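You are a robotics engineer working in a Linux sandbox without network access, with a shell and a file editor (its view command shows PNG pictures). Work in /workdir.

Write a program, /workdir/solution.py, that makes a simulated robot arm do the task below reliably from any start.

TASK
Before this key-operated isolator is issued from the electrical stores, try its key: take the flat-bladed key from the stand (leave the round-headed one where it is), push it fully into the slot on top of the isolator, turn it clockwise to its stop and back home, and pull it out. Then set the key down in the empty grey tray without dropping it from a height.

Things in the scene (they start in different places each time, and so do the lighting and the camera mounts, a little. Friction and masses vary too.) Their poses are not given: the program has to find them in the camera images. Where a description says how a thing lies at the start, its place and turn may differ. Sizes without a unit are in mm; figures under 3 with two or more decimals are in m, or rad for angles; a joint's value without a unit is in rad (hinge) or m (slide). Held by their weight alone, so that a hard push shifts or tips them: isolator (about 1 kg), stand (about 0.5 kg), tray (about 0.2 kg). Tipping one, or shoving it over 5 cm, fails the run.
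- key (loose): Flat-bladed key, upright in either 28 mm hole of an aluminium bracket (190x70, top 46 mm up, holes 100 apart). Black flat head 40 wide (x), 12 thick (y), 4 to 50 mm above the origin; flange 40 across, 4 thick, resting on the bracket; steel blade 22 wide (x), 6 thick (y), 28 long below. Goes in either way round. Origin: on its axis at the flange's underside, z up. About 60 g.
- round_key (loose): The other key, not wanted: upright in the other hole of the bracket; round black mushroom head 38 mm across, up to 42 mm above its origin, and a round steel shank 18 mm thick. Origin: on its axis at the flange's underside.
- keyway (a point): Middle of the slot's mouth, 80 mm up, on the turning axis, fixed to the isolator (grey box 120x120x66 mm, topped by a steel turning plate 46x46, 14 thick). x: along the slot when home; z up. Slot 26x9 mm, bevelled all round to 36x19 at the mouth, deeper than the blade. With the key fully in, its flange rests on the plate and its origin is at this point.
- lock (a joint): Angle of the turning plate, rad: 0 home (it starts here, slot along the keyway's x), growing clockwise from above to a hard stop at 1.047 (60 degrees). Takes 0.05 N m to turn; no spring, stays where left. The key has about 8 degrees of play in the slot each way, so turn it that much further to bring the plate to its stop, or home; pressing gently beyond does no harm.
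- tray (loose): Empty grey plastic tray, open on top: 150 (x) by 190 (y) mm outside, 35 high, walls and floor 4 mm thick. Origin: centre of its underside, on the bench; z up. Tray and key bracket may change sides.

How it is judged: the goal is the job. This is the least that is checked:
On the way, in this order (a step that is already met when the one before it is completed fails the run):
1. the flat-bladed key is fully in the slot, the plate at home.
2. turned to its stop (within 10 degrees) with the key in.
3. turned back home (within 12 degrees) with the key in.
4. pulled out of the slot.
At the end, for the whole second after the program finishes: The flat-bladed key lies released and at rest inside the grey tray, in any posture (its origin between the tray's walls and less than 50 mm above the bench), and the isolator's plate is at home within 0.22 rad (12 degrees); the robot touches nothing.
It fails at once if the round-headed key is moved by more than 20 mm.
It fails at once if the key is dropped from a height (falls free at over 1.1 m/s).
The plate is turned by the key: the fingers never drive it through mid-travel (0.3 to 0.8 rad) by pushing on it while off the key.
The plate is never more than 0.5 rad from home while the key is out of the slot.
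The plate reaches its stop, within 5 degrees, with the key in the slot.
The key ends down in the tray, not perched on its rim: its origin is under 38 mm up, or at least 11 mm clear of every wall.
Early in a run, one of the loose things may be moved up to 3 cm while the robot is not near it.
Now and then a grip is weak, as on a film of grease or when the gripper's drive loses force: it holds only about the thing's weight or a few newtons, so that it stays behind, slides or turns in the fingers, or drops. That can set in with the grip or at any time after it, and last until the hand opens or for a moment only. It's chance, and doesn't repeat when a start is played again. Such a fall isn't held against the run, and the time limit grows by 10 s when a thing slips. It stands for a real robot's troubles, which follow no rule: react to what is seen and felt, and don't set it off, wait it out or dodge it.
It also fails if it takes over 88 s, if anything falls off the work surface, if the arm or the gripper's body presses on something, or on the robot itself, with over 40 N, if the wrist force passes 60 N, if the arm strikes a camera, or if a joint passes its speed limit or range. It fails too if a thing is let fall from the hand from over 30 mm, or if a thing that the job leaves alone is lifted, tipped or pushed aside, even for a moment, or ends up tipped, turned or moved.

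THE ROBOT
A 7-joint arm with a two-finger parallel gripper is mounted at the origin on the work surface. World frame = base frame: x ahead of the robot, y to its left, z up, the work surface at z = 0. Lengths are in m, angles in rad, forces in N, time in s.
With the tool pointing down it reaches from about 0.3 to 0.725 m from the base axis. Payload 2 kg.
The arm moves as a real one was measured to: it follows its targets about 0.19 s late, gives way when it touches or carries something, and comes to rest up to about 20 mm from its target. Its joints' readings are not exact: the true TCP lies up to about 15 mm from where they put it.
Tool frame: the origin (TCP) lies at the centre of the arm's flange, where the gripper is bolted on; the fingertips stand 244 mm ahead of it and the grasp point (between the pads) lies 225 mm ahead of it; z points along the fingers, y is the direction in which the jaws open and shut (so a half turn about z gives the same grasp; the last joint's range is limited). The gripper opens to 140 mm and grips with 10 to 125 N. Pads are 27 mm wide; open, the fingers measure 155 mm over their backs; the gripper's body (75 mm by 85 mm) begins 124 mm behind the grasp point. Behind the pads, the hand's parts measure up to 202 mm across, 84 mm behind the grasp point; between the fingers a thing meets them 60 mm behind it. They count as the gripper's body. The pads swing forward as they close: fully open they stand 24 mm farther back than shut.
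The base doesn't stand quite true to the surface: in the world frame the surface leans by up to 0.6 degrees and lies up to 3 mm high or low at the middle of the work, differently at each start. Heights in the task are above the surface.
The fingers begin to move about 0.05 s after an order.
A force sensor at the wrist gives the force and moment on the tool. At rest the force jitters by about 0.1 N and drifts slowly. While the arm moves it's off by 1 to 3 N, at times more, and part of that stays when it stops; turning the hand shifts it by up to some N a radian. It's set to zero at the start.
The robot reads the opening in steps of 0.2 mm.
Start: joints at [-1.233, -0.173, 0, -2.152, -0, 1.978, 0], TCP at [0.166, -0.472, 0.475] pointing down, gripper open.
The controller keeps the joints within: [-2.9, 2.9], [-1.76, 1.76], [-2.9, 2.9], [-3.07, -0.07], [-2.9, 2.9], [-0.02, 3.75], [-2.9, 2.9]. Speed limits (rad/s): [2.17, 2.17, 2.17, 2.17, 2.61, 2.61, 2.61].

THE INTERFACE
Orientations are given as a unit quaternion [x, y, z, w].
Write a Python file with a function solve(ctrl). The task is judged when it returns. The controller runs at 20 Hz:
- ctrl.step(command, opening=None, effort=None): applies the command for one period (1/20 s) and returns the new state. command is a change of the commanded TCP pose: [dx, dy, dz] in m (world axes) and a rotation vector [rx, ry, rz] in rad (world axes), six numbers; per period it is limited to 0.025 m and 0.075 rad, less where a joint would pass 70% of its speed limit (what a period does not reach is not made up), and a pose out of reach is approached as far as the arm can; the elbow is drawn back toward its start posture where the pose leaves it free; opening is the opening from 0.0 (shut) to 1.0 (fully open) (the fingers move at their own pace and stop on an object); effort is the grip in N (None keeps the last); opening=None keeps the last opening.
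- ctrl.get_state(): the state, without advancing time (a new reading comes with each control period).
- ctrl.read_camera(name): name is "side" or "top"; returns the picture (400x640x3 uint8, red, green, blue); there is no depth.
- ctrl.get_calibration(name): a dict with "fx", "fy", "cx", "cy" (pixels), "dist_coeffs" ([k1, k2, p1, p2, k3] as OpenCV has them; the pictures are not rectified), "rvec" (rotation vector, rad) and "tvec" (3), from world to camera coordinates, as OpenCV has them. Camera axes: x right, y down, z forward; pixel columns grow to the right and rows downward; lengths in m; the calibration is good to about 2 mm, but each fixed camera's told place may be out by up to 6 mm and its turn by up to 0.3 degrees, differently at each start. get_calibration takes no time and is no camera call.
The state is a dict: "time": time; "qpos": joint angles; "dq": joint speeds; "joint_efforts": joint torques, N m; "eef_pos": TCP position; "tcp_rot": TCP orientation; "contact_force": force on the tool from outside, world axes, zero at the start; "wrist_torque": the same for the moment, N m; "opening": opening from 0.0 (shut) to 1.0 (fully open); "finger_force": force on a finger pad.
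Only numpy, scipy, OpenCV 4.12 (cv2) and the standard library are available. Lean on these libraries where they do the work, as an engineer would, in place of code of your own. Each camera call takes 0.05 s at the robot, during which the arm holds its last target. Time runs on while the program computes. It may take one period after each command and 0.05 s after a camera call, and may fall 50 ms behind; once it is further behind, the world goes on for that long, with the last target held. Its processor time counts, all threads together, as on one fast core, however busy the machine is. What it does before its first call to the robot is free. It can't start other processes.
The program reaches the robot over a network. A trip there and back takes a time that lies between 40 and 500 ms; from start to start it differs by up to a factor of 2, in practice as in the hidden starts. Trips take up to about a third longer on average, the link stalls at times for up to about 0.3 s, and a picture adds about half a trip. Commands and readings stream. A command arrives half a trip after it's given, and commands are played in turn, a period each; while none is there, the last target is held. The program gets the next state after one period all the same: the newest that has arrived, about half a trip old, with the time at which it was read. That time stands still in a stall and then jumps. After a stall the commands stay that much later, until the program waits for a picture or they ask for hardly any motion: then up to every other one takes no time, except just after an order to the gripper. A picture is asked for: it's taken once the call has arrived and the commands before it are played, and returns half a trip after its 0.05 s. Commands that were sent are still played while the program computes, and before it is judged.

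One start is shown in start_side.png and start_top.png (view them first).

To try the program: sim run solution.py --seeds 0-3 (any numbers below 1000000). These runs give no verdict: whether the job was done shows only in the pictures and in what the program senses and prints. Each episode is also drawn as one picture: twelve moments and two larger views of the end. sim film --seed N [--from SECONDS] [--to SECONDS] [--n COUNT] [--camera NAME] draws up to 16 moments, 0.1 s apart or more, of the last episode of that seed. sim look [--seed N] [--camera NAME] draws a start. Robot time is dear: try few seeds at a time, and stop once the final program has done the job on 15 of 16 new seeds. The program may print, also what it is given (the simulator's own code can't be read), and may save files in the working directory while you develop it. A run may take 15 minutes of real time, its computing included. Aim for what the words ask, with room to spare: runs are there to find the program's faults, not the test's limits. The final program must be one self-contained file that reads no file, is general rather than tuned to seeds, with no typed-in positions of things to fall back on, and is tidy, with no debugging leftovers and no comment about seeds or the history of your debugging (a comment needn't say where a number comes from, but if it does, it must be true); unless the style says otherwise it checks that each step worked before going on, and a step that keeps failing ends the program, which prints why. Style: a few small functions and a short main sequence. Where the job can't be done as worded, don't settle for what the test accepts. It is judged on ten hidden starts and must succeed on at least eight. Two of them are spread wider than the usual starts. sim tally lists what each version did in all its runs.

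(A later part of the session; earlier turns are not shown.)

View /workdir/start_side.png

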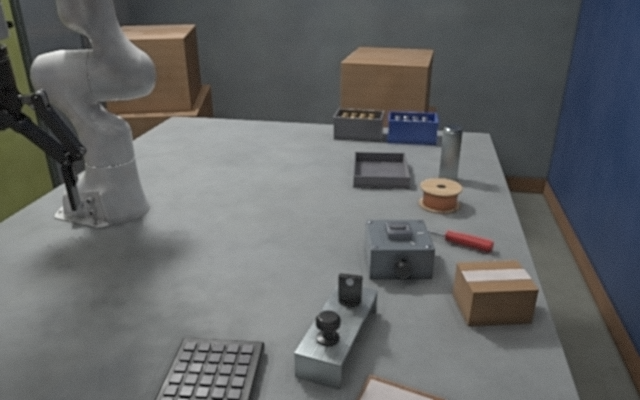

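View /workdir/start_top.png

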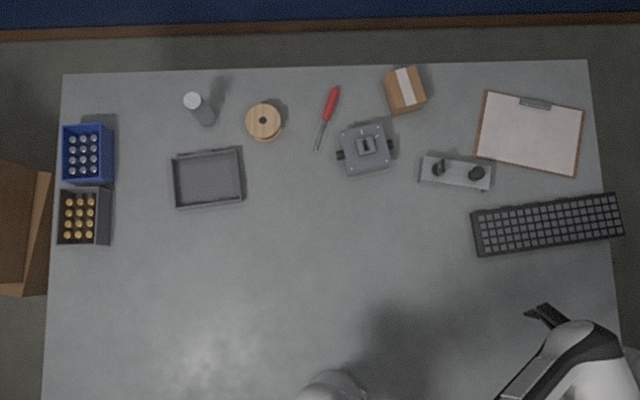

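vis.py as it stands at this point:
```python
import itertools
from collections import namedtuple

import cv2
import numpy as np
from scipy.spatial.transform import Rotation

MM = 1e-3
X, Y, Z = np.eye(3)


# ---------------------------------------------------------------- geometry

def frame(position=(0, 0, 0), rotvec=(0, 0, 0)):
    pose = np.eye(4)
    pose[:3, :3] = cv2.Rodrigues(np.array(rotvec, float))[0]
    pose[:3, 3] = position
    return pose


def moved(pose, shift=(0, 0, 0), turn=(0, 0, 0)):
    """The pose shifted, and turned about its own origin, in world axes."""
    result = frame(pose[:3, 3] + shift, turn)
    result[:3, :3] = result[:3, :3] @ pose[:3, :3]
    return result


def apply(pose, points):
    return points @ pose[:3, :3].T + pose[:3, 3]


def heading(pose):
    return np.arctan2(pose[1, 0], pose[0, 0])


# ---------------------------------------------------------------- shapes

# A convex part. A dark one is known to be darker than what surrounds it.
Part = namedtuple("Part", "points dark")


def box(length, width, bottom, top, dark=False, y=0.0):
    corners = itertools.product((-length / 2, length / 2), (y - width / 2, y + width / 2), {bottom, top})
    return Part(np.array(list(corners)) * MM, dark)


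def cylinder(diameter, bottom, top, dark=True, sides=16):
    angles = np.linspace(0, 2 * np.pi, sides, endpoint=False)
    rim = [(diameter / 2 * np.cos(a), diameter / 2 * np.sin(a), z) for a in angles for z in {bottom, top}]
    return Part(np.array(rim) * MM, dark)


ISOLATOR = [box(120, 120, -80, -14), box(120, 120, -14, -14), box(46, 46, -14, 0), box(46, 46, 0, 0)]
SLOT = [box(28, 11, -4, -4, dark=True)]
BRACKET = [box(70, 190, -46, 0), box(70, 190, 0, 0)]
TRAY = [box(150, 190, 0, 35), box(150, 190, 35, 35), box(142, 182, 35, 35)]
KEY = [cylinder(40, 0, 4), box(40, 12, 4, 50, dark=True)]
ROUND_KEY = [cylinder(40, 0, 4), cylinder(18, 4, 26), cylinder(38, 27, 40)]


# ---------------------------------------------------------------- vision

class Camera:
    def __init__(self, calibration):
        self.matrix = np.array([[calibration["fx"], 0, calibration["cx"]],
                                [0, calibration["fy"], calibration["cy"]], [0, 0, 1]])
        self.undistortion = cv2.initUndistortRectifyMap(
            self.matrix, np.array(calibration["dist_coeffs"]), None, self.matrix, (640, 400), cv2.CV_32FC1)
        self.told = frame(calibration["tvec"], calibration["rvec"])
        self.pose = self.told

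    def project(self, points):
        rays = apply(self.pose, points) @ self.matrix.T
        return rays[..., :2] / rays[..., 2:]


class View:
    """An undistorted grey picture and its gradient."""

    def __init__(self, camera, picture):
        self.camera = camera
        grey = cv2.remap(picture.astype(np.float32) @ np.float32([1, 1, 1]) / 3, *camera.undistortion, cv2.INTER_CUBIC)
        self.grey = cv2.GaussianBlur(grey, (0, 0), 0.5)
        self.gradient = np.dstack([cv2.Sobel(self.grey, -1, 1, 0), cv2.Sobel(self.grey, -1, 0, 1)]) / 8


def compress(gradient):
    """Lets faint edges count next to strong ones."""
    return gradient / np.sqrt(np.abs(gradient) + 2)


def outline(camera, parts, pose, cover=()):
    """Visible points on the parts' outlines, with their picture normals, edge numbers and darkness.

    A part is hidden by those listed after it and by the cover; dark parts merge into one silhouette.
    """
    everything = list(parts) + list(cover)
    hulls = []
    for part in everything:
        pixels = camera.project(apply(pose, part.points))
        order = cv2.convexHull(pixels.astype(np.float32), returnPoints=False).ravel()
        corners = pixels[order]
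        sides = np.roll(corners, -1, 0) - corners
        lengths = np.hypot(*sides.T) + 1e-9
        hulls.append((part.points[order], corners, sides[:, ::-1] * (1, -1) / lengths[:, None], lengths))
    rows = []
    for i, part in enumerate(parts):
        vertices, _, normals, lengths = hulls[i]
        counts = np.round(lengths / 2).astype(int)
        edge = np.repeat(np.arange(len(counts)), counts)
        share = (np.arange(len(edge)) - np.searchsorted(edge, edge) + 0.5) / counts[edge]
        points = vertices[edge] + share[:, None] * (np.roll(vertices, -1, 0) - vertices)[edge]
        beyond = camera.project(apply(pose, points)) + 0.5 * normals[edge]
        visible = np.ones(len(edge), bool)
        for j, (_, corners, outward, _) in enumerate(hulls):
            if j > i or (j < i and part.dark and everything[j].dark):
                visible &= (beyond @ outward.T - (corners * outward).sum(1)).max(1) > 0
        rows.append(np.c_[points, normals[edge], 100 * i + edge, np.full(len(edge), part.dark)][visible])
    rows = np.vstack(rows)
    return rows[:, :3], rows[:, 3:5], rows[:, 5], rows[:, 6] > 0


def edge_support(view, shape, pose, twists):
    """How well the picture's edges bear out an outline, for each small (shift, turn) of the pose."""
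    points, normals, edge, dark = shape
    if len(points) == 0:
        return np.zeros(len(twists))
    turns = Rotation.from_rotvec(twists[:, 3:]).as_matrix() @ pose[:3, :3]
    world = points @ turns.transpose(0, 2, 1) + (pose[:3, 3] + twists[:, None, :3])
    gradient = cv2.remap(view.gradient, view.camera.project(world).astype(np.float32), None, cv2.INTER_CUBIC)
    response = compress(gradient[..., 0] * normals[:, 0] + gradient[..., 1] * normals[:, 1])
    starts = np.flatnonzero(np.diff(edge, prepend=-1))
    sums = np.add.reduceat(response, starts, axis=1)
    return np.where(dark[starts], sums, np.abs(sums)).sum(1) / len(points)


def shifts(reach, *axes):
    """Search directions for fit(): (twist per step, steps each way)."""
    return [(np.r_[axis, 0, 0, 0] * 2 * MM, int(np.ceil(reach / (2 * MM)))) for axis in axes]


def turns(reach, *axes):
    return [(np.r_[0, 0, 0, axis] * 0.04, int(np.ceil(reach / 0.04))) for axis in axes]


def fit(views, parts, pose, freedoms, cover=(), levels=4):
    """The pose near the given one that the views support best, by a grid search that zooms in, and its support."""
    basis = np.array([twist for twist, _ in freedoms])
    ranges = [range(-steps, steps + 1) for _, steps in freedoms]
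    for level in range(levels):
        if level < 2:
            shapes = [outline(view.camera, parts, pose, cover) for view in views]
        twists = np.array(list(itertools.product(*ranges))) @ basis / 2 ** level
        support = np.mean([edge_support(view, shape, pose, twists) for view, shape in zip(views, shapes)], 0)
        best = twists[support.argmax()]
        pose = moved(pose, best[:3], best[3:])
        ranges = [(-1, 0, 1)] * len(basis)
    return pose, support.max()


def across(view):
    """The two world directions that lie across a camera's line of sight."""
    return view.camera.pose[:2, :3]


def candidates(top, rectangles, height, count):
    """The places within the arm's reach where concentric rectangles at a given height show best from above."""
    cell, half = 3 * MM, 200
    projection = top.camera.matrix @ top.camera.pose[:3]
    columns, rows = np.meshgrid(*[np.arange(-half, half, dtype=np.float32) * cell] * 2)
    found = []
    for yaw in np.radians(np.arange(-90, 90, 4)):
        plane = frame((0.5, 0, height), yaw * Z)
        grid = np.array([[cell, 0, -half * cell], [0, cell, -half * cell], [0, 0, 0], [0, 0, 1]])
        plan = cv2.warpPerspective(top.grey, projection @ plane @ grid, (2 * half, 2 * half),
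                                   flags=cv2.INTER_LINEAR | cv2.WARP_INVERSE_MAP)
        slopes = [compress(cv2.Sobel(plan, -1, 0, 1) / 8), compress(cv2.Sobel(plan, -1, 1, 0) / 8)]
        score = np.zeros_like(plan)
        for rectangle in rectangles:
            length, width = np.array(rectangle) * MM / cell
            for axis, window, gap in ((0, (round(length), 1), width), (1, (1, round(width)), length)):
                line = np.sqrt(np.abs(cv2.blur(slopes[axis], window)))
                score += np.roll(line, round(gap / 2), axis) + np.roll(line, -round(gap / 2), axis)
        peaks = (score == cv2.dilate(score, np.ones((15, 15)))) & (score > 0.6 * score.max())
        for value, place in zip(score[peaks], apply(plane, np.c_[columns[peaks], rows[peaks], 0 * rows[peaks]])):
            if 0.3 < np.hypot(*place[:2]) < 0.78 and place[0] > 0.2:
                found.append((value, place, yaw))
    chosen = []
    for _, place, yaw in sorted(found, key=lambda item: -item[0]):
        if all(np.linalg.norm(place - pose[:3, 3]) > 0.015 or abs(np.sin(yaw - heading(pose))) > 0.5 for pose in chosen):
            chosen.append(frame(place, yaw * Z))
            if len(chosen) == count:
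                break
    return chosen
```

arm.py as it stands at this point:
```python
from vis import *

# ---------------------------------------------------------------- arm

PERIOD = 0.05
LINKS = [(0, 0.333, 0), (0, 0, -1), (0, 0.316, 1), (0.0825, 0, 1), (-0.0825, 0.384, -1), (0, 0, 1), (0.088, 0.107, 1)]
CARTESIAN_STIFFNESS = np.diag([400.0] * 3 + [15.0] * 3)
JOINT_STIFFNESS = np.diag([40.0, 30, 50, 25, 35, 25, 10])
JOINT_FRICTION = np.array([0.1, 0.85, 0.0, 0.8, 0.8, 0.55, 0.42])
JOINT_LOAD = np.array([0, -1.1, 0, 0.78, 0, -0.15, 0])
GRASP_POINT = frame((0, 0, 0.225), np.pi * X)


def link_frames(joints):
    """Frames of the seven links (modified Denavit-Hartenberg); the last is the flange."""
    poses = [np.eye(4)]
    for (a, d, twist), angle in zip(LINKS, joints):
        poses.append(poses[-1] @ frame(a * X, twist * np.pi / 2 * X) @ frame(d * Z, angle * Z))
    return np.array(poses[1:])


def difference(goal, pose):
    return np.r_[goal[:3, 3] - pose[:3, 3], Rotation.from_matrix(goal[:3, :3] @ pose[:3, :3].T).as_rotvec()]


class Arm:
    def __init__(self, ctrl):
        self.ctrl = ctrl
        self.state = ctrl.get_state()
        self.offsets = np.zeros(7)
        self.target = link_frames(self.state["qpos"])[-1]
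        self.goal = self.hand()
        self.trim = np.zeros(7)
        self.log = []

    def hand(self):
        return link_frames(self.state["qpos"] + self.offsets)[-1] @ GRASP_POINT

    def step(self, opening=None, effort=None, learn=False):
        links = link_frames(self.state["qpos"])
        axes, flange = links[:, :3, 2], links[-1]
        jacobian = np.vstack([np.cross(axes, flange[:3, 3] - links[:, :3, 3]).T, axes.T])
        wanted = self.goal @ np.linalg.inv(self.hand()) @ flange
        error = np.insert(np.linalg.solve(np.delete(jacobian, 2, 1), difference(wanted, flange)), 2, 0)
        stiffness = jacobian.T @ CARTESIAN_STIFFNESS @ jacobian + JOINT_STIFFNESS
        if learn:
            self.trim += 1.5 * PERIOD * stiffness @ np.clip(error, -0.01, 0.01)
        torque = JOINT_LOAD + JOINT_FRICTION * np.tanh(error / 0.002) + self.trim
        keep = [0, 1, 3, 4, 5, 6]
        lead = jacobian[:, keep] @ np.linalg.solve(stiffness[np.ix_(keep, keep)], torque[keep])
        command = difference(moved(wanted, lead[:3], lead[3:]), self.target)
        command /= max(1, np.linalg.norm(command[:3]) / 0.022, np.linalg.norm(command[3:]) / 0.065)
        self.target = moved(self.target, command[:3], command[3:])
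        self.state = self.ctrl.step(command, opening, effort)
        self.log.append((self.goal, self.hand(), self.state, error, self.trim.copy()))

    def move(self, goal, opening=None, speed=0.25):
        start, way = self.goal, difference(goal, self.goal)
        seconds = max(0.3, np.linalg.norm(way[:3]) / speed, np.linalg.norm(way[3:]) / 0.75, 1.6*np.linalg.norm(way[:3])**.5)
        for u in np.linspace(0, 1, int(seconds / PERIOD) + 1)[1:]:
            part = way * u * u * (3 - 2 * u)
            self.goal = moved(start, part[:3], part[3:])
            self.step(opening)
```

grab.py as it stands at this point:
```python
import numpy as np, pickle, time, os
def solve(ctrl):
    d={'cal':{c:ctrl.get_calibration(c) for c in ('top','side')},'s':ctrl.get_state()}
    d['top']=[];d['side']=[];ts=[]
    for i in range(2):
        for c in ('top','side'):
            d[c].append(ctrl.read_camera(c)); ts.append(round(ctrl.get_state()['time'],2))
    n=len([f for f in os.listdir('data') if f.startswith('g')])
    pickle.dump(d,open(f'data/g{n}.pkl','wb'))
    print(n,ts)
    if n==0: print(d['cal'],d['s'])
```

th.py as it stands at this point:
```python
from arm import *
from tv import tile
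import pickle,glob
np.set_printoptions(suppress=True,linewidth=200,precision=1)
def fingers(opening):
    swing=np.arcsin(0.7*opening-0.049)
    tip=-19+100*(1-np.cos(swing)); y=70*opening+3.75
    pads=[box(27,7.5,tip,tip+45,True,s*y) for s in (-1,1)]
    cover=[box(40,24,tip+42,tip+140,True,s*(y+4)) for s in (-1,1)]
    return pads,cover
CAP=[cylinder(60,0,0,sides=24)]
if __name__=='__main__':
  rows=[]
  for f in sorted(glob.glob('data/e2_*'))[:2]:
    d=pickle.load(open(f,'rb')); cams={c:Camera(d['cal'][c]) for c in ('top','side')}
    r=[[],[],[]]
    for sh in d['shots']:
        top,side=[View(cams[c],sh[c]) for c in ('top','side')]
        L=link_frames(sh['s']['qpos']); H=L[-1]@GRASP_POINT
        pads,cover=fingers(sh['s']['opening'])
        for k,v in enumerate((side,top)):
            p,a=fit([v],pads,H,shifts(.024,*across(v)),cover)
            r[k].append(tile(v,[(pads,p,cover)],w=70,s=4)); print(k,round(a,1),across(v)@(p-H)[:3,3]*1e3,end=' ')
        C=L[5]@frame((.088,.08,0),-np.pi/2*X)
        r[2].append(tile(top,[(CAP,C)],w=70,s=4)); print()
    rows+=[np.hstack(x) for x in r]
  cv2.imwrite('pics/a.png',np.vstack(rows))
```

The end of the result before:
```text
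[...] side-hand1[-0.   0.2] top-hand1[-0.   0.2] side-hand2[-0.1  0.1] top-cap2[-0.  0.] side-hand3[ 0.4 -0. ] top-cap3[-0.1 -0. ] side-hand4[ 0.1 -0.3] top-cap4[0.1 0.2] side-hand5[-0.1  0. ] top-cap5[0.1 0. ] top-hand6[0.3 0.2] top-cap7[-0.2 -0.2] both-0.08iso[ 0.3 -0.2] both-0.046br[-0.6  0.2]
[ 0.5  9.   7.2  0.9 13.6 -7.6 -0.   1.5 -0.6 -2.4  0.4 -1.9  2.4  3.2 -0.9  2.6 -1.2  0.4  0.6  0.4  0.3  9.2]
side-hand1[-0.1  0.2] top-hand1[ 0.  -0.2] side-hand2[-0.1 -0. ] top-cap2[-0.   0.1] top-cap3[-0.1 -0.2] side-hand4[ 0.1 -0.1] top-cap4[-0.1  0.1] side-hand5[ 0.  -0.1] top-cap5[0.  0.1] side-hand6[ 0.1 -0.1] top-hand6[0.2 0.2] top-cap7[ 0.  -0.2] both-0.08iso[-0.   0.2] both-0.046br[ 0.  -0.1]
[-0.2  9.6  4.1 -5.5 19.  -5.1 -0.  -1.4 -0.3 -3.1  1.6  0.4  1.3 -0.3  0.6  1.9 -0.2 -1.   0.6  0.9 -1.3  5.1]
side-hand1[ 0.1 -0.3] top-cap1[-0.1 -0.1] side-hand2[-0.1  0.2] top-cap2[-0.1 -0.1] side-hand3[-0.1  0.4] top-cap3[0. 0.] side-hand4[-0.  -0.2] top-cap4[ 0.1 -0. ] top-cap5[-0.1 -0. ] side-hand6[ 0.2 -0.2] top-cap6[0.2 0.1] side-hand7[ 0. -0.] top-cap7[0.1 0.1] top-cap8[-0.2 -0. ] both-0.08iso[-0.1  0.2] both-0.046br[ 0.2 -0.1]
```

```bash
cd /workdir; cat > solution.py <<'E'
"""Tries the flat-bladed key in the isolator and sets it down in the tray.

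Things are found by fitting their outlines to the edges in both pictures. The errors of the joint
readings and of the camera mounts are estimated from sightings of the hand; contacts are felt at the wrist.
"""
import itertools
from collections import namedtuple

import cv2
import numpy as np
from scipy.optimize import least_squares
from scipy.spatial.transform import Rotation

MM = 1e-3
DEG = np.pi / 180
X, Y, Z = np.eye(3)


class StepFailed(Exception):
    """A check failed; the step may be tried again."""


class GiveUp(Exception):
    """The job can't go on."""


# ---------------------------------------------------------------- poses

def frame(position=(0, 0, 0), rotvec=(0, 0, 0)):
    pose = np.eye(4)
    pose[:3, :3] = cv2.Rodrigues(np.array(rotvec, float))[0]
    pose[:3, 3] = position
    return pose


def moved(pose, shift=(0, 0, 0), turn=(0, 0, 0)):
    """The pose shifted, and turned about its own origin, in world axes."""
    result = frame(pose[:3, 3] + shift, turn)
    result[:3, :3] = result[:3, :3] @ pose[:3, :3]
    return result


def at_height(pose, z):
    return moved(pose, (z - pose[2, 3]) * Z)


def difference(goal, pose):
    return np.r_[goal[:3, 3] - pose[:3, 3], Rotation.from_matrix(goal[:3, :3] @ pose[:3, :3].T).as_rotvec()]


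def distance(pose, other):
    return np.linalg.norm(pose[:3, 3] - other[:3, 3])


def apply(pose, points):
    return points @ pose[:3, :3].T + pose[:3, 3]


def heading(pose):
    return np.arctan2(pose[1, 0], pose[0, 0])


# ---------------------------------------------------------------- shapes (mm)

Part = namedtuple("Part", "points dark")  # convex; a dark part is darker than what surrounds it


def box(length, width, bottom, top, dark=False, y=0.0):
    corners = itertools.product((-length / 2, length / 2), (y - width / 2, y + width / 2), {bottom, top})
    return Part(np.array(list(corners)) * MM, dark)


def cylinder(diameter, bottom, top, sides=16):
    angles = np.linspace(0, 2 * np.pi, sides, endpoint=False)
    rim = [(diameter / 2 * np.cos(a), diameter / 2 * np.sin(a), z) for a in angles for z in {bottom, top}]
    return Part(np.array(rim) * MM, True)


def finger_parts(opening):
    """The pads, and the links above them, in the hand's frame."""
    tip = -19 + 100 * (1 - np.cos(np.arcsin(0.7 * opening - 0.049)))
    y = 70 * opening + 3.75
    return ([box(27, 7.5, tip, tip + 45, True, side * y) for side in (-1, 1)],
            [box(40, 24, tip + 42, tip + 140, True, side * (y + 4)) for side in (-1, 1)])


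KEY = [cylinder(40, 0, 4), box(40, 12, 4, 50, dark=True)]
WHOLE_KEY = [box(22, 6, -28, 0)] + KEY
ROUND_KEY = [cylinder(40, 0, 4), cylinder(18, 4, 26), cylinder(38, 27, 40)]
WRIST_CAP = [cylinder(66, 0, 0, sides=24)]

# height: of the origin above the bench; rectangles: as seen from above, at about rim height;
# marks: parts that show from above only.
Kind = namedtuple("Kind", "name parts marks height rectangles rim")
ISOLATOR = Kind("isolator", [box(120, 120, -80, -14), box(120, 120, -14, -14), box(46, 46, -14, 0), box(46, 46, 0, 0)],
                [box(28, 11, -4, -4, dark=True)], 80 * MM, [(120, 120), (46, 46), (28, 11)], 74 * MM)
STAND = Kind("stand", [box(70, 190, -46, 0), box(70, 190, 0, 0)],
             [Part(cylinder(42, 15, 15).points + side * 50 * MM * Y, True) for side in (-1, 1)],
             46 * MM, [(70, 190)], 46 * MM)
TRAY = Kind("tray", [box(150, 190, 0, 35), box(150, 190, 35, 35), box(142, 182, 35, 35)],
            [], 0.0, [(146, 186)], 35 * MM)


# ---------------------------------------------------------------- fitting outlines to pictures

class Camera:
    def __init__(self, calibration):
        self.matrix = np.array([[calibration["fx"], 0, calibration["cx"]],
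                                [0, calibration["fy"], calibration["cy"]], [0, 0, 1]])
        self.undistortion = cv2.initUndistortRectifyMap(
            self.matrix, np.array(calibration["dist_coeffs"]), None, self.matrix, (640, 400), cv2.CV_32FC1)
        self.told = self.pose = frame(calibration["tvec"], calibration["rvec"])

    def project(self, points):
        rays = apply(self.pose, points) @ self.matrix.T
        return rays[..., :2] / rays[..., 2:]

    def pixel(self, pose):
        return self.project(pose[:3, 3])

    def ray(self, pixel):
        inverse = np.linalg.inv(self.pose)
        return inverse[:3, 3], inverse[:3, :3] @ np.linalg.solve(self.matrix, np.r_[pixel, 1])

    def across(self):
        """The two world directions that lie across the line of sight."""
        return self.pose[:2, :3]


class View:
    """An undistorted grey picture and its gradient."""

    def __init__(self, camera, picture):
        self.camera = camera
        grey = cv2.cvtColor(picture.astype(np.float32), cv2.COLOR_RGB2GRAY)
        self.grey = cv2.GaussianBlur(cv2.remap(grey, *camera.undistortion, cv2.INTER_CUBIC), (0, 0), 0.5)
        self.gradient = np.dstack([cv2.Sobel(self.grey, -1, 1, 0), cv2.Sobel(self.grey, -1, 0, 1)]) / 8


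def compress(gradient):
    """Lets faint edges count next to strong ones."""
    return gradient / np.sqrt(np.abs(gradient) + 2)


def outline(camera, parts, pose, cover=()):
    """Visible points on the parts' outlines, with their picture normals, edge numbers and darkness.

    A part is hidden by those listed after it and by the cover; dark parts merge into one silhouette.
    """
    everything = list(parts) + list(cover)
    hulls = []
    for part in everything:
        pixels = camera.project(apply(pose, part.points))
        order = cv2.convexHull(pixels.astype(np.float32), returnPoints=False).ravel()
        corners = pixels[order]
        sides = np.roll(corners, -1, 0) - corners
        lengths = np.hypot(*sides.T) + 1e-9
        hulls.append((part.points[order], corners, sides[:, ::-1] * (1, -1) / lengths[:, None], lengths))
    rows = []
    for i, part in enumerate(parts):
        vertices, _, normals, lengths = hulls[i]
        counts = np.round(lengths / 2).astype(int)
        edge = np.repeat(np.arange(len(counts)), counts)
        share = (np.arange(len(edge)) - np.searchsorted(edge, edge) + 0.5) / counts[edge]
        points = vertices[edge] + share[:, None] * (np.roll(vertices, -1, 0) - vertices)[edge]
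        beyond = camera.project(apply(pose, points)) + 0.5 * normals[edge]
        visible = np.ones(len(edge), bool)
        for j, (_, corners, outward, _) in enumerate(hulls):
            if j > i or (j < i and part.dark and everything[j].dark):
                visible &= (beyond @ outward.T - (corners * outward).sum(1)).max(1) > 0
        rows.append(np.c_[points, normals[edge], 100 * i + edge, np.full(len(edge), part.dark)][visible])
    rows = np.vstack(rows)
    return rows[:, :3], rows[:, 3:5], rows[:, 5], rows[:, 6] > 0


def edge_support(view, shape, pose, twists):
    """How well the picture's edges bear out an outline, for each small (shift, turn) of the pose."""
    points, normals, edge, dark = shape
    if len(points) == 0:
        return np.zeros(len(twists))
    rotations = Rotation.from_rotvec(twists[:, 3:]).as_matrix() @ pose[:3, :3]
    world = points @ rotations.transpose(0, 2, 1) + (pose[:3, 3] + twists[:, None, :3])
    gradient = cv2.remap(view.gradient, view.camera.project(world).astype(np.float32), None, cv2.INTER_CUBIC)
    response = compress(gradient[..., 0] * normals[:, 0] + gradient[..., 1] * normals[:, 1])
    starts = np.flatnonzero(np.diff(edge, prepend=-1))
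    sums = np.add.reduceat(response, starts, axis=1)
    return np.where(dark[starts], sums, np.abs(sums)).sum(1) / len(points)


def shifts(reach, *axes):
    """Freedoms for fit(): (twist per step, steps each way)."""
    return [(np.r_[axis, 0, 0, 0] * 2 * MM, round(reach / (2 * MM))) for axis in axes]


def turns(reach, *axes, step=2.5 * DEG):
    return [(np.r_[0, 0, 0, axis] * step, round(reach / step)) for axis in axes]


Fit = namedtuple("Fit", "support pose")


def fit(views, parts, pose, freedoms, cover=(), levels=4):
    """The pose near the given one that the views support best, by a grid search that zooms in."""
    basis = np.array([twist for twist, _ in freedoms])
    ranges = [range(-steps, steps + 1) for _, steps in freedoms]
    for level in range(levels):
        if level < 2:
            shapes = [outline(view.camera, parts, pose, cover) for view in views]
        twists = np.array(list(itertools.product(*ranges))) @ basis / 2 ** level
        support = np.mean([edge_support(view, shape, pose, twists) for view, shape in zip(views, shapes)], 0)
        twist = twists[support.argmax()]
        pose = moved(pose, twist[:3], twist[3:])
        ranges = [(-1, 0, 1)] * len(basis)
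    return Fit(support.max(), pose)


def best(fits):
    return max(fits, key=lambda found: found.support)


def candidates(top, kind, count=5):
    """The poses within the arm's reach where a thing's rectangles show best from above."""
    cell, half = 3 * MM, 190
    grid = np.array([[cell, 0, -half * cell], [0, cell, -half * cell], [0, 0, 0], [0, 0, 1]])
    texture = cv2.medianBlur(cv2.convertScaleAbs(np.linalg.norm(top.gradient, axis=2)), 31)
    found = []
    for yaw in np.arange(-88, 90, 4) * DEG:
        to_world = frame((0.5, 0, kind.rim), yaw * Z) @ grid
        plan = cv2.warpPerspective(top.grey, top.camera.matrix @ top.camera.pose[:3] @ to_world, (2 * half, 2 * half),
                                   flags=cv2.INTER_LINEAR | cv2.WARP_INVERSE_MAP)
        slopes = [compress(cv2.Sobel(plan, -1, 0, 1) / 8), compress(cv2.Sobel(plan, -1, 1, 0) / 8)]
        score = np.zeros_like(plan)
        for length, width in np.array(kind.rectangles) * MM / cell:
            for axis, window, gap in ((0, (round(length), 1), width), (1, (1, round(width)), length)):
                line = np.sqrt(np.abs(cv2.blur(slopes[axis], window)))
                score += np.roll(line, round(gap / 2), axis) + np.roll(line, -round(gap / 2), axis)
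        rows, columns = np.nonzero((score == cv2.dilate(score, np.ones((15, 15)))) & (score > 0.5 * score.max()))
        places = np.c_[columns, rows, np.ones(len(rows))] @ to_world[:3].T
        u, v = np.clip(top.camera.project(places), 0, (639, 399)).astype(int).T
        plausible = (np.abs(np.hypot(*places.T[:2]) - 0.54) < 0.26) & (places[:, 0] > 0.2) & (texture[v, u] < 9)
        found += zip(score[rows, columns][plausible], places[plausible], itertools.repeat(yaw))
    chosen = []
    for _, place, yaw in sorted(found, key=lambda item: -item[0]):
        pose = at_height(frame(place, yaw * Z), kind.height)
        if all(distance(pose, other) > 15 * MM or abs(np.sin(yaw - heading(other))) > 0.5 for other in chosen):
            chosen.append(pose)
            if len(chosen) == count:
                break
    return chosen


# A thing as the cameras saw it; its pose follows from the latest calibration.
Sighting = namedtuple("Sighting", "top_pixel side_pixel height yaw")


def detect(top, side, kind):
    """Finds a thing from above and confirms it from the side."""
    found = []
    for guess in candidates(top, kind):
        above = fit([top], kind.parts + kind.marks, guess, shifts(4 * MM, X, Y) + turns(2.5 * DEG, Z))
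        beside = fit([side], kind.parts, above.pose, shifts(20 * MM, *side.camera.across()))
        sighting = Sighting(top.camera.pixel(above.pose), side.camera.pixel(beside.pose), kind.height,
                            heading(above.pose))
        found.append((above.support * beside.support, sighting))
    support, sighting = max(found, key=lambda item: item[0], default=(0, None))
    if support < 2.5:
        raise StepFailed(f"the {kind.name} is not to be seen")
    return sighting


def upright_key(views, pose):
    """The flat key standing near a pose, at any turn."""
    rough = best(fit(views, KEY, frame(pose[:3, 3], yaw * Z), shifts(8 * MM, X, Y), levels=1)
                 for yaw in np.arange(-75, 91, 15) * DEG)
    return fit(views, KEY, rough.pose, shifts(2 * MM, X, Y) + turns(10 * DEG, Z, step=5 * DEG))


def key_in_stand(views, stand):
    """The flat key in whichever hole fits best with the round key in the other."""
    holes = [stand @ frame(side * 50 * MM * Y) for side in (-1, 1)]
    flat = [upright_key(views, hole) for hole in holes]
    other = [fit(views, ROUND_KEY, hole, shifts(6 * MM, X, Y)) for hole in holes]
    return flat[int(flat[1].support + other[0].support > flat[0].support + other[1].support)]


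# ---------------------------------------------------------------- arm

PERIOD = 0.05
LINKS = [(0, 0.333, 0), (0, 0, -1), (0, 0.316, 1), (0.0825, 0, 1), (-0.0825, 0.384, -1), (0, 0, 1), (0.088, 0.107, 1)]
HAND = frame((0, 0, 0.225), np.pi * X)  # on the flange: at the grasp point, z pointing back up the fingers
CAP = frame((0.0884, 0.0696, 0), -np.pi / 2 * X) @ frame(rotvec=0.2 * Y)  # on link 6
STEERED = [0, 1, 3, 4, 5, 6]  # the controller itself places the elbow, joint 3

# How the arm gives way and sticks (N/m, N m/rad, N m), matched to its logged motion.
TOOL_STIFFNESS = np.diag([400.0] * 3 + [15.0] * 3)
JOINT_STIFFNESS = np.diag([40.0, 30, 25, 35, 25, 10])
JOINT_FRICTION = np.array([0.1, 0.85, 0.8, 0.8, 0.55, 0.42])
JOINT_LOAD = np.array([0, -1.1, 0.85, 0, -0.15, 0])


def link_frames(joints):
    """Frames of the seven links (modified Denavit-Hartenberg); the last is the flange."""
    poses = [np.eye(4)]
    for (a, d, twist), angle in zip(LINKS, joints):
        ca, sa, c, s = 1 - abs(twist), twist, np.cos(angle), np.sin(angle)
        poses.append(poses[-1] @ np.array([[c, -s, 0, a], [s * ca, c * ca, -sa, -sa * d],
                                           [s * sa, c * sa, ca, ca * d], [0, 0, 0, 1]]))
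    return np.array(poses[1:])


def hand_frame(joints):
    return link_frames(joints)[-1] @ HAND


def cap_frame(joints):
    return link_frames(joints)[5] @ CAP


class Arm:
    """Steers the hand to self.goal, leading the commanded pose by what friction and load hold back."""

    def __init__(self, ctrl):
        self.ctrl = ctrl
        self.state = ctrl.get_state()
        self.offsets = np.zeros(7)
        self.trim = np.zeros(6)
        self.target = link_frames(self.state["qpos"])[-1]
        self.goal = self.hand()

    def hand(self):
        return hand_frame(self.state["qpos"] + self.offsets)

    def gap(self):
        return self.state["opening"] * 140 * MM

    def step(self, opening=None, effort=None, learn=False):
        links = link_frames(self.state["qpos"])
        axes, flange = links[STEERED, :3, 2], links[-1]
        jacobian = np.vstack([np.cross(axes, flange[:3, 3] - links[STEERED, :3, 3]).T, axes.T])
        stiffness = jacobian.T @ TOOL_STIFFNESS @ jacobian + JOINT_STIFFNESS
        wanted = self.goal @ np.linalg.inv(self.hand()) @ flange
        error = np.linalg.solve(jacobian, difference(wanted, flange))
        if learn:
            self.trim += 1.5 * PERIOD * stiffness @ np.clip(error, -0.01, 0.01)
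        lead = jacobian @ np.linalg.solve(stiffness, JOINT_LOAD + JOINT_FRICTION * np.tanh(error / 0.002) + self.trim)
        command = difference(moved(wanted, lead[:3], lead[3:]), self.target)
        command /= max(1, np.linalg.norm(command[:3]) / 0.022, np.linalg.norm(command[3:]) / 0.065,
                       np.abs(np.linalg.solve(jacobian, command)).max() / 0.06)
        self.target = moved(self.target, command[:3], command[3:])
        self.state = self.ctrl.step(command, opening, effort)

    def wait(self, seconds, opening=None, effort=None):
        for _ in range(round(seconds / PERIOD)):
            self.step(opening, effort)

    def move(self, goal, opening=None, speed=0.25, until=None):
        """Moves smoothly to a pose; true if the condition cut the move short."""
        start, way = self.goal, difference(goal, self.goal)
        length, angle = np.linalg.norm(way[:3]), np.linalg.norm(way[3:])
        seconds = max(0.2, length / speed, 2.4 * np.sqrt(length), angle / 0.7)
        for u in np.linspace(0, 1, round(seconds / PERIOD) + 1)[1:]:
            part = way * u * u * (3 - 2 * u)
            self.goal = moved(start, part[:3], part[3:])
            self.step(opening)
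            if until and until():
                return True
        return False

    def settle(self, tolerance=1.5 * MM, patience=2.0):
        """Waits for the hand to come to rest at its goal, trimming out what error is left."""
        recent = []
        for tick in range(round(patience / PERIOD)):
            self.step(learn=tick > 10)
            recent = recent[-3:] + [self.hand()]
            if tick > 6 and distance(recent[-1], self.goal) < tolerance and distance(recent[0], recent[-1]) < 0.5 * MM:
                break

    def relax(self, press=0.0):
        """Stays where contact has put the hand, leaning down by the given distance."""
        self.goal = moved(self.goal, (self.hand() - self.goal)[:3, 3] - press * Z)

    def mean(self, reading, seconds=0.2):
        values = []
        for _ in range(round(seconds / PERIOD)):
            self.step()
            values.append(self.state[reading])
        return np.mean(values, 0)

    def lower(self, goal, limit, speed=0.04):
        """Moves down to a pose until the upward force passes a limit; gives the force met."""
        zero = self.mean("contact_force")[2]
        self.move(goal, speed=speed, until=lambda: self.state["contact_force"][2] - zero > limit)
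        self.wait(0.35)
        return self.mean("contact_force")[2] - zero


# ---------------------------------------------------------------- scene

# Expected size of the unknowns: joint offsets, each camera's shift and turn, the bench's height and lean.
SPREAD = np.r_[[0.01] * 7, ([3 * MM] * 3 + [0.15 * DEG] * 3) * 2, 2 * MM, 0.3 * DEG, 0.3 * DEG]
PIXEL_NOISE = 0.3


class Scene:
    """What has been seen, and the calibration that makes all sightings agree."""

    def __init__(self, ctrl, arm):
        self.ctrl, self.arm = ctrl, arm
        self.top, self.side = Camera(ctrl.get_calibration("top")), Camera(ctrl.get_calibration("side"))
        self.unknowns = np.zeros(len(SPREAD))
        self.bench = np.zeros(3)
        self.things = {}
        self.arm_sightings = []

    def look(self, camera):
        view = View(camera, self.ctrl.read_camera("top" if camera is self.top else "side"))
        self.arm.state = self.ctrl.get_state()
        return view

    def bench_height(self, point):
        return self.bench @ (1, point[0] - 0.55, point[1])

    def place(self, sighting):
        origin, ray = self.top.ray(sighting.top_pixel)
        point = origin
        for _ in range(2):
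            point = origin + ray * (sighting.height + self.bench_height(point) - origin[2]) / ray[2]
        return frame(point, sighting.yaw * Z)

    def pose(self, kind):
        return self.place(self.things[kind.name])

    def note_arm(self, view, locate, parts, reach, cover=()):
        """Records where a view shows a part of the arm; true if it showed clearly."""
        joints = self.arm.state["qpos"]
        found = fit([view], parts, locate(joints + self.arm.offsets), shifts(reach, *view.camera.across()), cover)
        if found.support > 3:
            self.arm_sightings.append((view.camera, locate, joints, view.camera.pixel(found.pose)))
        return found.support > 3

    def note_fingers(self, view, reach):
        pads, links = finger_parts(self.arm.state["opening"])
        return self.note_arm(view, hand_frame, pads, reach, links)

    def note_cap(self):
        self.note_arm(self.look(self.top), cap_frame, WRIST_CAP, 12 * MM)

    def misfit(self, unknowns):
        """Adopts the unknowns (in units of their spread) and gives the weighted residuals."""
        self.arm.offsets, top, side, self.bench = np.split(unknowns * SPREAD, (7, 13, 19))
        self.top.pose = frame(top[:3], top[3:]) @ self.top.told
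        self.side.pose = frame(side[:3], side[3:]) @ self.side.told
        errors = [camera.pixel(locate(joints + self.arm.offsets)) - pixel
                  for camera, locate, joints, pixel in self.arm_sightings]
        errors += [weight * (self.side.pixel(self.pose(kind)) - self.things[kind.name].side_pixel)
                   for kind, weight in ((ISOLATOR, 1), (STAND, 0.5))]
        return np.r_[np.ravel(errors) / PIXEL_NOISE, unknowns]

    def calibrate(self, loss="cauchy"):
        self.unknowns = least_squares(self.misfit, self.unknowns, loss=loss, f_scale=3, ftol=1e-3, max_nfev=12).x
        self.misfit(self.unknowns)

    def has_moved(self, side, kind):
        pose = self.pose(kind)
        found = fit([side], kind.parts, pose, shifts(34 * MM, X, Y))
        shift = np.linalg.norm(self.side.pixel(found.pose) - self.things[kind.name].side_pixel)
        return shift > (2.5 if kind is TRAY else 1.0)


# ---------------------------------------------------------------- the job

LOOKOUT = frame((0.34, -0.28, 0.18), 0.45 * X)  # clear of the work, with the fingers in sight of both cameras
TRAVEL = 0.175  # height of the grasp point between things
OPEN = 0.4
GRIP = 50.0
GRASP = frame(31 * MM * Z)  # the hand in the key's frame
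BLADE = 28 * MM
STOP, PLAY = 60 * DEG, 8 * DEG
TRIES = 4


class Job:
    def __init__(self, ctrl):
        self.arm = Arm(ctrl)
        self.scene = Scene(ctrl, self.arm)
        self.grasp = GRASP
        self.views = None

    def key(self):
        return self.arm.hand() @ np.linalg.inv(self.grasp)

    def holding(self):
        return 9 * MM < self.arm.gap() < 15 * MM


def travel(arm, goal, opening=None):
    """Rises to travel height if need be, then goes to a pose."""
    if arm.goal[2, 3] < TRAVEL - 25 * MM:
        arm.move(at_height(arm.goal, TRAVEL))
    arm.move(goal, opening)


def survey(job, kinds=(ISOLATOR, STAND, TRAY)):
    """Looks at the bench from the lookout and, with an empty hand, at the fingers too."""
    arm, scene = job.arm, job.scene
    empty = not job.holding()
    travel(arm, LOOKOUT if empty else frame(LOOKOUT[:3, 3]), OPEN if empty else None)
    arm.settle(10 * MM)
    job.views = [scene.look(scene.top), scene.look(scene.side)]
    for kind in kinds:
        scene.things[kind.name] = detect(*job.views, kind)
    if empty and not all([scene.note_fingers(view, 26 * MM) for view in job.views]):
        raise StepFailed("the fingers are not to be seen")
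    scene.calibrate("soft_l1")


def hover(job, kind, goal):
    """Goes to a pose over a thing and makes sure that the thing is still where it was seen."""
    travel(job.arm, goal)
    job.arm.settle(5 * MM)
    side = job.scene.look(job.scene.side)
    if job.scene.has_moved(side, kind):
        survey(job, [kind])
        raise StepFailed(f"the {kind.name} has moved")
    return side


def close_on_key(job):
    arm = job.arm
    arm.wait(0.5, 0.0, GRIP)
    for _ in range(20):
        gap = arm.gap()
        arm.wait(0.1)
        if abs(arm.gap() - gap) < 0.3 * MM and gap < 45 * MM:
            break
    arm.relax()
    job.grasp = GRASP
    if not job.holding():
        raise StepFailed(f"the fingers closed to {arm.gap() / MM:.0f} mm, not on the key's head")


def see_key_in_hand(job, side):
    """Measures how the key sits between the pads, where it can slide and swing."""
    if not job.holding():
        raise StepFailed("the key has left the hand")
    hand, key = job.arm.hand(), job.key()
    cover = [Part(apply(job.grasp, part.points), True) for part in sum(finger_parts(job.arm.state["opening"]), [])]
    found = fit([side], WHOLE_KEY, key, shifts(10 * MM, hand[:3, 0]) + shifts(20 * MM, hand[:3, 2])
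                + turns(15 * DEG, hand[:3, 1], step=5 * DEG), cover)
    job.grasp = np.linalg.inv(found.pose) @ hand


def take_key(job):
    """Lifts the flat key out of the stand."""
    arm, scene = job.arm, job.scene
    found = key_in_stand(job.views, scene.pose(STAND))
    key = Sighting(scene.top.pixel(found.pose), None, STAND.height, heading(found.pose))
    side = hover(job, STAND, at_height(scene.place(key), TRAVEL - 20 * MM))
    scene.note_fingers(side, 8 * MM)
    scene.note_cap()
    scene.calibrate()
    arm.move(moved(scene.place(key) @ GRASP, 45 * MM * Z))
    arm.settle(2 * MM)
    if arm.lower(scene.place(key) @ GRASP, 8, speed=0.06) > 6:
        raise StepFailed("the fingers met something on the way down to the key")
    arm.settle(2 * MM)
    close_on_key(job)
    arm.move(at_height(arm.goal, TRAVEL), speed=0.08)
    if not job.holding():
        raise StepFailed("the key stayed behind")


def insert_key(job):
    arm, scene = job.arm, job.scene
    side = hover(job, ISOLATOR, moved(scene.pose(ISOLATOR), (BLADE + 22 * MM) * Z) @ job.grasp)
    scene.note_cap()
    scene.calibrate()
    see_key_in_hand(job, side)
    keyway = scene.pose(ISOLATOR)
    arm.move(moved(keyway, (BLADE + 6 * MM) * Z) @ job.grasp)
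    arm.settle(1 * MM)
    force = arm.lower(moved(keyway, -10 * MM * Z) @ job.grasp, 12, speed=0.03)
    proud = job.key()[2, 3] - keyway[2, 3]
    arm.relax(3 * MM)
    if proud > 4 * MM or force < 2:
        raise StepFailed(f"the key stopped {proud / MM:.0f} mm above its seat, at {force:.0f} N")


def turn_key(job, angle, direction):
    """Turns the key until the plate's end of travel, expected at the given clockwise angle, is felt."""
    arm = job.arm
    home = heading(job.scene.pose(ISOLATOR))

    def turned(clockwise):
        key = arm.goal @ np.linalg.inv(job.grasp)
        return moved(key, turn=(home - clockwise - heading(key)) * Z) @ job.grasp

    arm.move(turned(angle - direction * 2 * DEG))
    zero = arm.mean("wrist_torque")[2]
    for beyond in np.arange(-2, 22, 0.35) * DEG:
        arm.goal = turned(angle + direction * beyond)
        arm.step()
        if direction * (arm.state["wrist_torque"][2] - zero) > 0.15:
            break
    else:
        raise StepFailed("no stop was felt")
    reached = home - heading(job.key())
    arm.move(turned(reached - direction * (PLAY - 2 * DEG)))
    if abs(reached - angle - direction * PLAY) > 6 * DEG or not job.holding():
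        raise StepFailed(f"the key stopped at {reached / DEG:.0f} degrees")


def pull_key(job):
    arm = job.arm
    arm.wait(0.3)
    arm.relax()
    arm.move(at_height(arm.goal, TRAVEL), speed=0.05)
    if not job.holding():
        raise StepFailed("the key stayed behind")


def set_down(job):
    arm, scene = job.arm, job.scene
    side = hover(job, TRAY, at_height(scene.pose(TRAY), TRAVEL))
    see_key_in_hand(job, side)
    standing = moved(scene.pose(TRAY), (4 * MM + BLADE) * Z)
    arm.move(moved(standing, 10 * MM * Z) @ job.grasp)
    arm.settle(4 * MM)
    if arm.lower(moved(standing, -12 * MM * Z) @ job.grasp, 3, speed=0.02) < 1.5:
        raise StepFailed("the tray's floor was not felt")
    arm.relax()
    for opening in np.linspace(arm.state["opening"], 0.7, 30):
        arm.step(opening)
    arm.move(at_height(arm.goal, TRAVEL), speed=0.1)


def solve(ctrl):
    job = Job(ctrl)
    try:
        survey(job)
        take_key(job)
        insert_key(job)
        turn_key(job, STOP, 1)
        turn_key(job, 0, -1)
        pull_key(job)
        set_down(job)
    except (StepFailed, GiveUp) as reason:
        print("Stopped:", reason)
E
cat > tk.py <<'E'
from solution import *
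import pickle,time
def draw(im,view,parts,pose,col,s,o,cover=()):
    p=outline(view.camera,parts,pose,cover)[0]
    for u in (view.camera.project(apply(pose,p))-o+.5)*s-.5: cv2.circle(im,tuple(np.round(u).astype(int)),1,col,-1)
def tile(view,items,w=96,s=3):
    c=view.camera.project(items[0][1][:3,3]); o=np.round(c-w/2)
    im=cv2.getRectSubPix(view.grey,(w,w),tuple(o+(w-1)/2)); im=cv2.cvtColor(cv2.resize(np.clip(im*1.3,0,255),None,fx=s,fy=s,interpolation=cv2.INTER_CUBIC).clip(0,255).astype(np.uint8),cv2.COLOR_GRAY2BGR)
    for it in items: draw(im,view,it[0],it[1],(0,255,0),s,o,*it[2:])
    return im
class C:
    def __init__(s,d): s.d=d
    def get_state(s): return s.d['s']
    def get_calibration(s,c): return s.d['cal'][c]
    def read_camera(s,c): return s.d[c][0]
if __name__=='__main__':
  rows=[]
  for n in range(20):
    d=pickle.load(open(f'data/g{n}.pkl','rb')); job=Job(C(d)); sc=job.scene
    t=time.process_time()
    V=[sc.look(sc.top),sc.look(sc.side)]; top=V[0]
    texture = cv2.medianBlur(cv2.convertScaleAbs(np.linalg.norm(top.gradient, axis=2)), 31)
    for k in (ISOLATOR,STAND,TRAY): sc.things[k.name]=detect(*V,k)
    sc.calibrate('soft_l1'); t1=time.process_time()-t
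    f=key_in_stand(V,sc.pose(STAND)); t2=time.process_time()-t
    holes = [sc.pose(STAND) @ frame(side * 50 * MM * Y) for side in (-1, 1)]
    fl=[upright_key(V,h).support for h in holes]; ro=[fit(V, ROUND_KEY, h, shifts(6 * MM, X, Y)).support for h in holes]
    sc.side.pose=sc.side.pose; d['side'][0]=d['side'][1]; s2=sc.look(sc.side)
    print(n,[sc.pose(k)[:2,3].round(2).tolist() for k in (ISOLATOR,STAND,TRAY)],[int(texture[int(s.top_pixel[1]),int(s.top_pixel[0])]) for s in sc.things.values()],texture[230,545],np.round(fl,1),np.round(ro,1),'margin',round(abs(fl[0]-fl[1]-ro[0]+ro[1]),1),round(heading(f.pose)/DEG),((np.linalg.inv(sc.pose(STAND))@f.pose)[:2,3]*1e3).round(1),[bool(sc.has_moved(s2,k)) for k in (ISOLATOR,STAND,TRAY)],round(t1,2),round(t2,2))
    rows.append(np.hstack([tile(v,[(KEY,f.pose)],w=64,s=4) for v in V]))
  cv2.imwrite('pics/a.png',np.vstack([np.hstack(rows[i:i+4]) for i in range(0,20,4)]))
E
OMP_NUM_THREADS=1 OPENBLAS_NUM_THREADS=1 python3 tk.py
```

View /workdir/pics/a.png

```text
0 [[0.47, 0.06], [0.55, -0.29], [0.65, 0.22]] [5, 5, 1] 14 [4.8 3.6] [4.9 4.6] margin 0.9 58 [  2.  -50.5] [False, False, False] 0.78 0.81
1 [[0.63, -0.05], [0.55, -0.34], [0.5, 0.26]] [6, 4, 1] 13 [3.3 4.8] [4.3 4.1] margin 1.7 -21 [ 0.3 50.5] [False, False, False] 0.8 0.83
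2 [[0.61, -0.11], [0.62, -0.31], [0.45, 0.25]] [5, 3, 1] 13 [3.  3.4] [3.9 3.2] margin 1.0 -34 [ 0.6 51.5] [False, False, False] 0.76 0.79
3 [[0.56, 0.05], [0.55, -0.27], [0.61, 0.25]] [5, 4, 1] 15 [4.7 3.1] [4.7 3.9] margin 0.9 52 [  0.  -49.8] [False, False, False] 0.77 0.81
4 [[0.7, -0.04], [0.56, -0.16], [0.47, 0.2]] [4, 3, 1] 15 [4.  3.3] [3.5 3.9] margin 1.1 53 [  0.5 -49.4] [False, False, False] 0.8 0.83
5 [[0.68, -0.0], [0.54, 0.34], [0.45, -0.14]] [4, 7, 1] 15 [3.3 4.6] [4.7 4.1] margin 1.9 -9 [-0.2 47.2] [False, False, False] 0.74 0.77
6 [[0.58, 0.02], [0.58, -0.21], [0.46, 0.3]] [7, 3, 1] 13 [3.8 2.8] [3.4 3. ] margin 0.6 7 [ -0.3 -48.8] [False, False, False] 0.76 0.79
7 [[0.5, 0.06], [0.65, 0.37], [0.42, -0.23]] [4, 3, 1] 12 [3.6 2.6] [3.1 3.1] margin 0.9 -50 [  1.3 -50.6] [False, False, False] 0.83 0.86
8 [[0.48, 0.06], [0.67, 0.17], [0.48, -0.21]] [5, 4, 1] 20 [4.4 3.3] [3.6 4.2] margin 1.6 -42 [ -1.8 -50.9] [False, False, False] 0.8 0.83
9 [[0.66, -0.05], [0.61, 0.19], [0.5, -0.25]] [5, 4, 1] 14 [4.4 3.3] [4.1 4.4] margin 1.4 21 [ -0.4 -50.9] [False, False, False] 0.83 0.86
10 [[0.51, 0.04], [0.41, -0.18], [0.45, -0.17]] [5, 1, 1] 16 [0.9 0.4] [0.3 0.1] margin 0.3 31 [-11.6 -39.9] [False, False, False] 0.78 0.81
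11 [[0.51, -0.08], [0.43, -0.26], [0.54, 0.22]] [5, 4, 1] 13 [5.5 4.1] [4.6 4.9] margin 1.7 -27 [  1. -50.] [False, False, False] 0.79 0.82
12 [[0.56, 0.08], [0.62, -0.15], [0.51, 0.36]] [6, 6, 1] 15 [4.4 3.6] [3.6 4. ] margin 1.2 8 [  0.2 -48.8] [False, False, False] 0.79 0.82
13 [[0.69, 0.08], [0.43, 0.28], [0.49, -0.16]] [5, 3, 1] 13 [3.7 3.1] [2.8 3.8] margin 1.6 -10 [  1.2 -49.9] [False, False, False] 0.77 0.8
14 [[0.66, 0.04], [0.47, -0.22], [0.59, 0.38]] [4, 4, 1] 12 [5.2 3.7] [4.4 4.8] margin 1.8 -26 [ -0.8 -49.1] [False, False, False] 0.83 0.87
15 [[0.64, 0.12], [0.45, 0.35], [0.46, -0.22]] [6, 4, 1] 16 [3.2 3.8] [3.8 3.1] margin 1.4 10 [ 0. 50.] [False, False, False] 0.78 0.81
16 [[0.67, -0.03], [0.5, -0.22], [0.64, 0.32]] [5, 4, 1] 14 [4.5 3.6] [3.8 4.4] margin 1.5 1 [  1.  -48.3] [False, False, False] 0.82 0.85
17 [[0.55, -0.01], [0.45, 0.3], [0.59, -0.28]] [4, 6, 1] 12 [5.7 4.2] [4.6 4.9] margin 1.8 9 [  0.9 -51.9] [False, False, False] 0.82 0.85
18 [[0.48, -0.05], [0.54, 0.32], [0.42, -0.27]] [4, 4, 1] 16 [3.6 2.6] [3.  3.1] margin 1.2 47 [  1.5 -51. ] [False, False, False] 0.84 0.88
19 [[0.44, 0.03], [0.5, 0.29], [0.55, -0.26]] [5, 4, 1] 13 [3.3 3.3] [3.8 2.4] margin 1.3 1 [-2.1 48.1] [False, False, False] 0.9 0.93
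```

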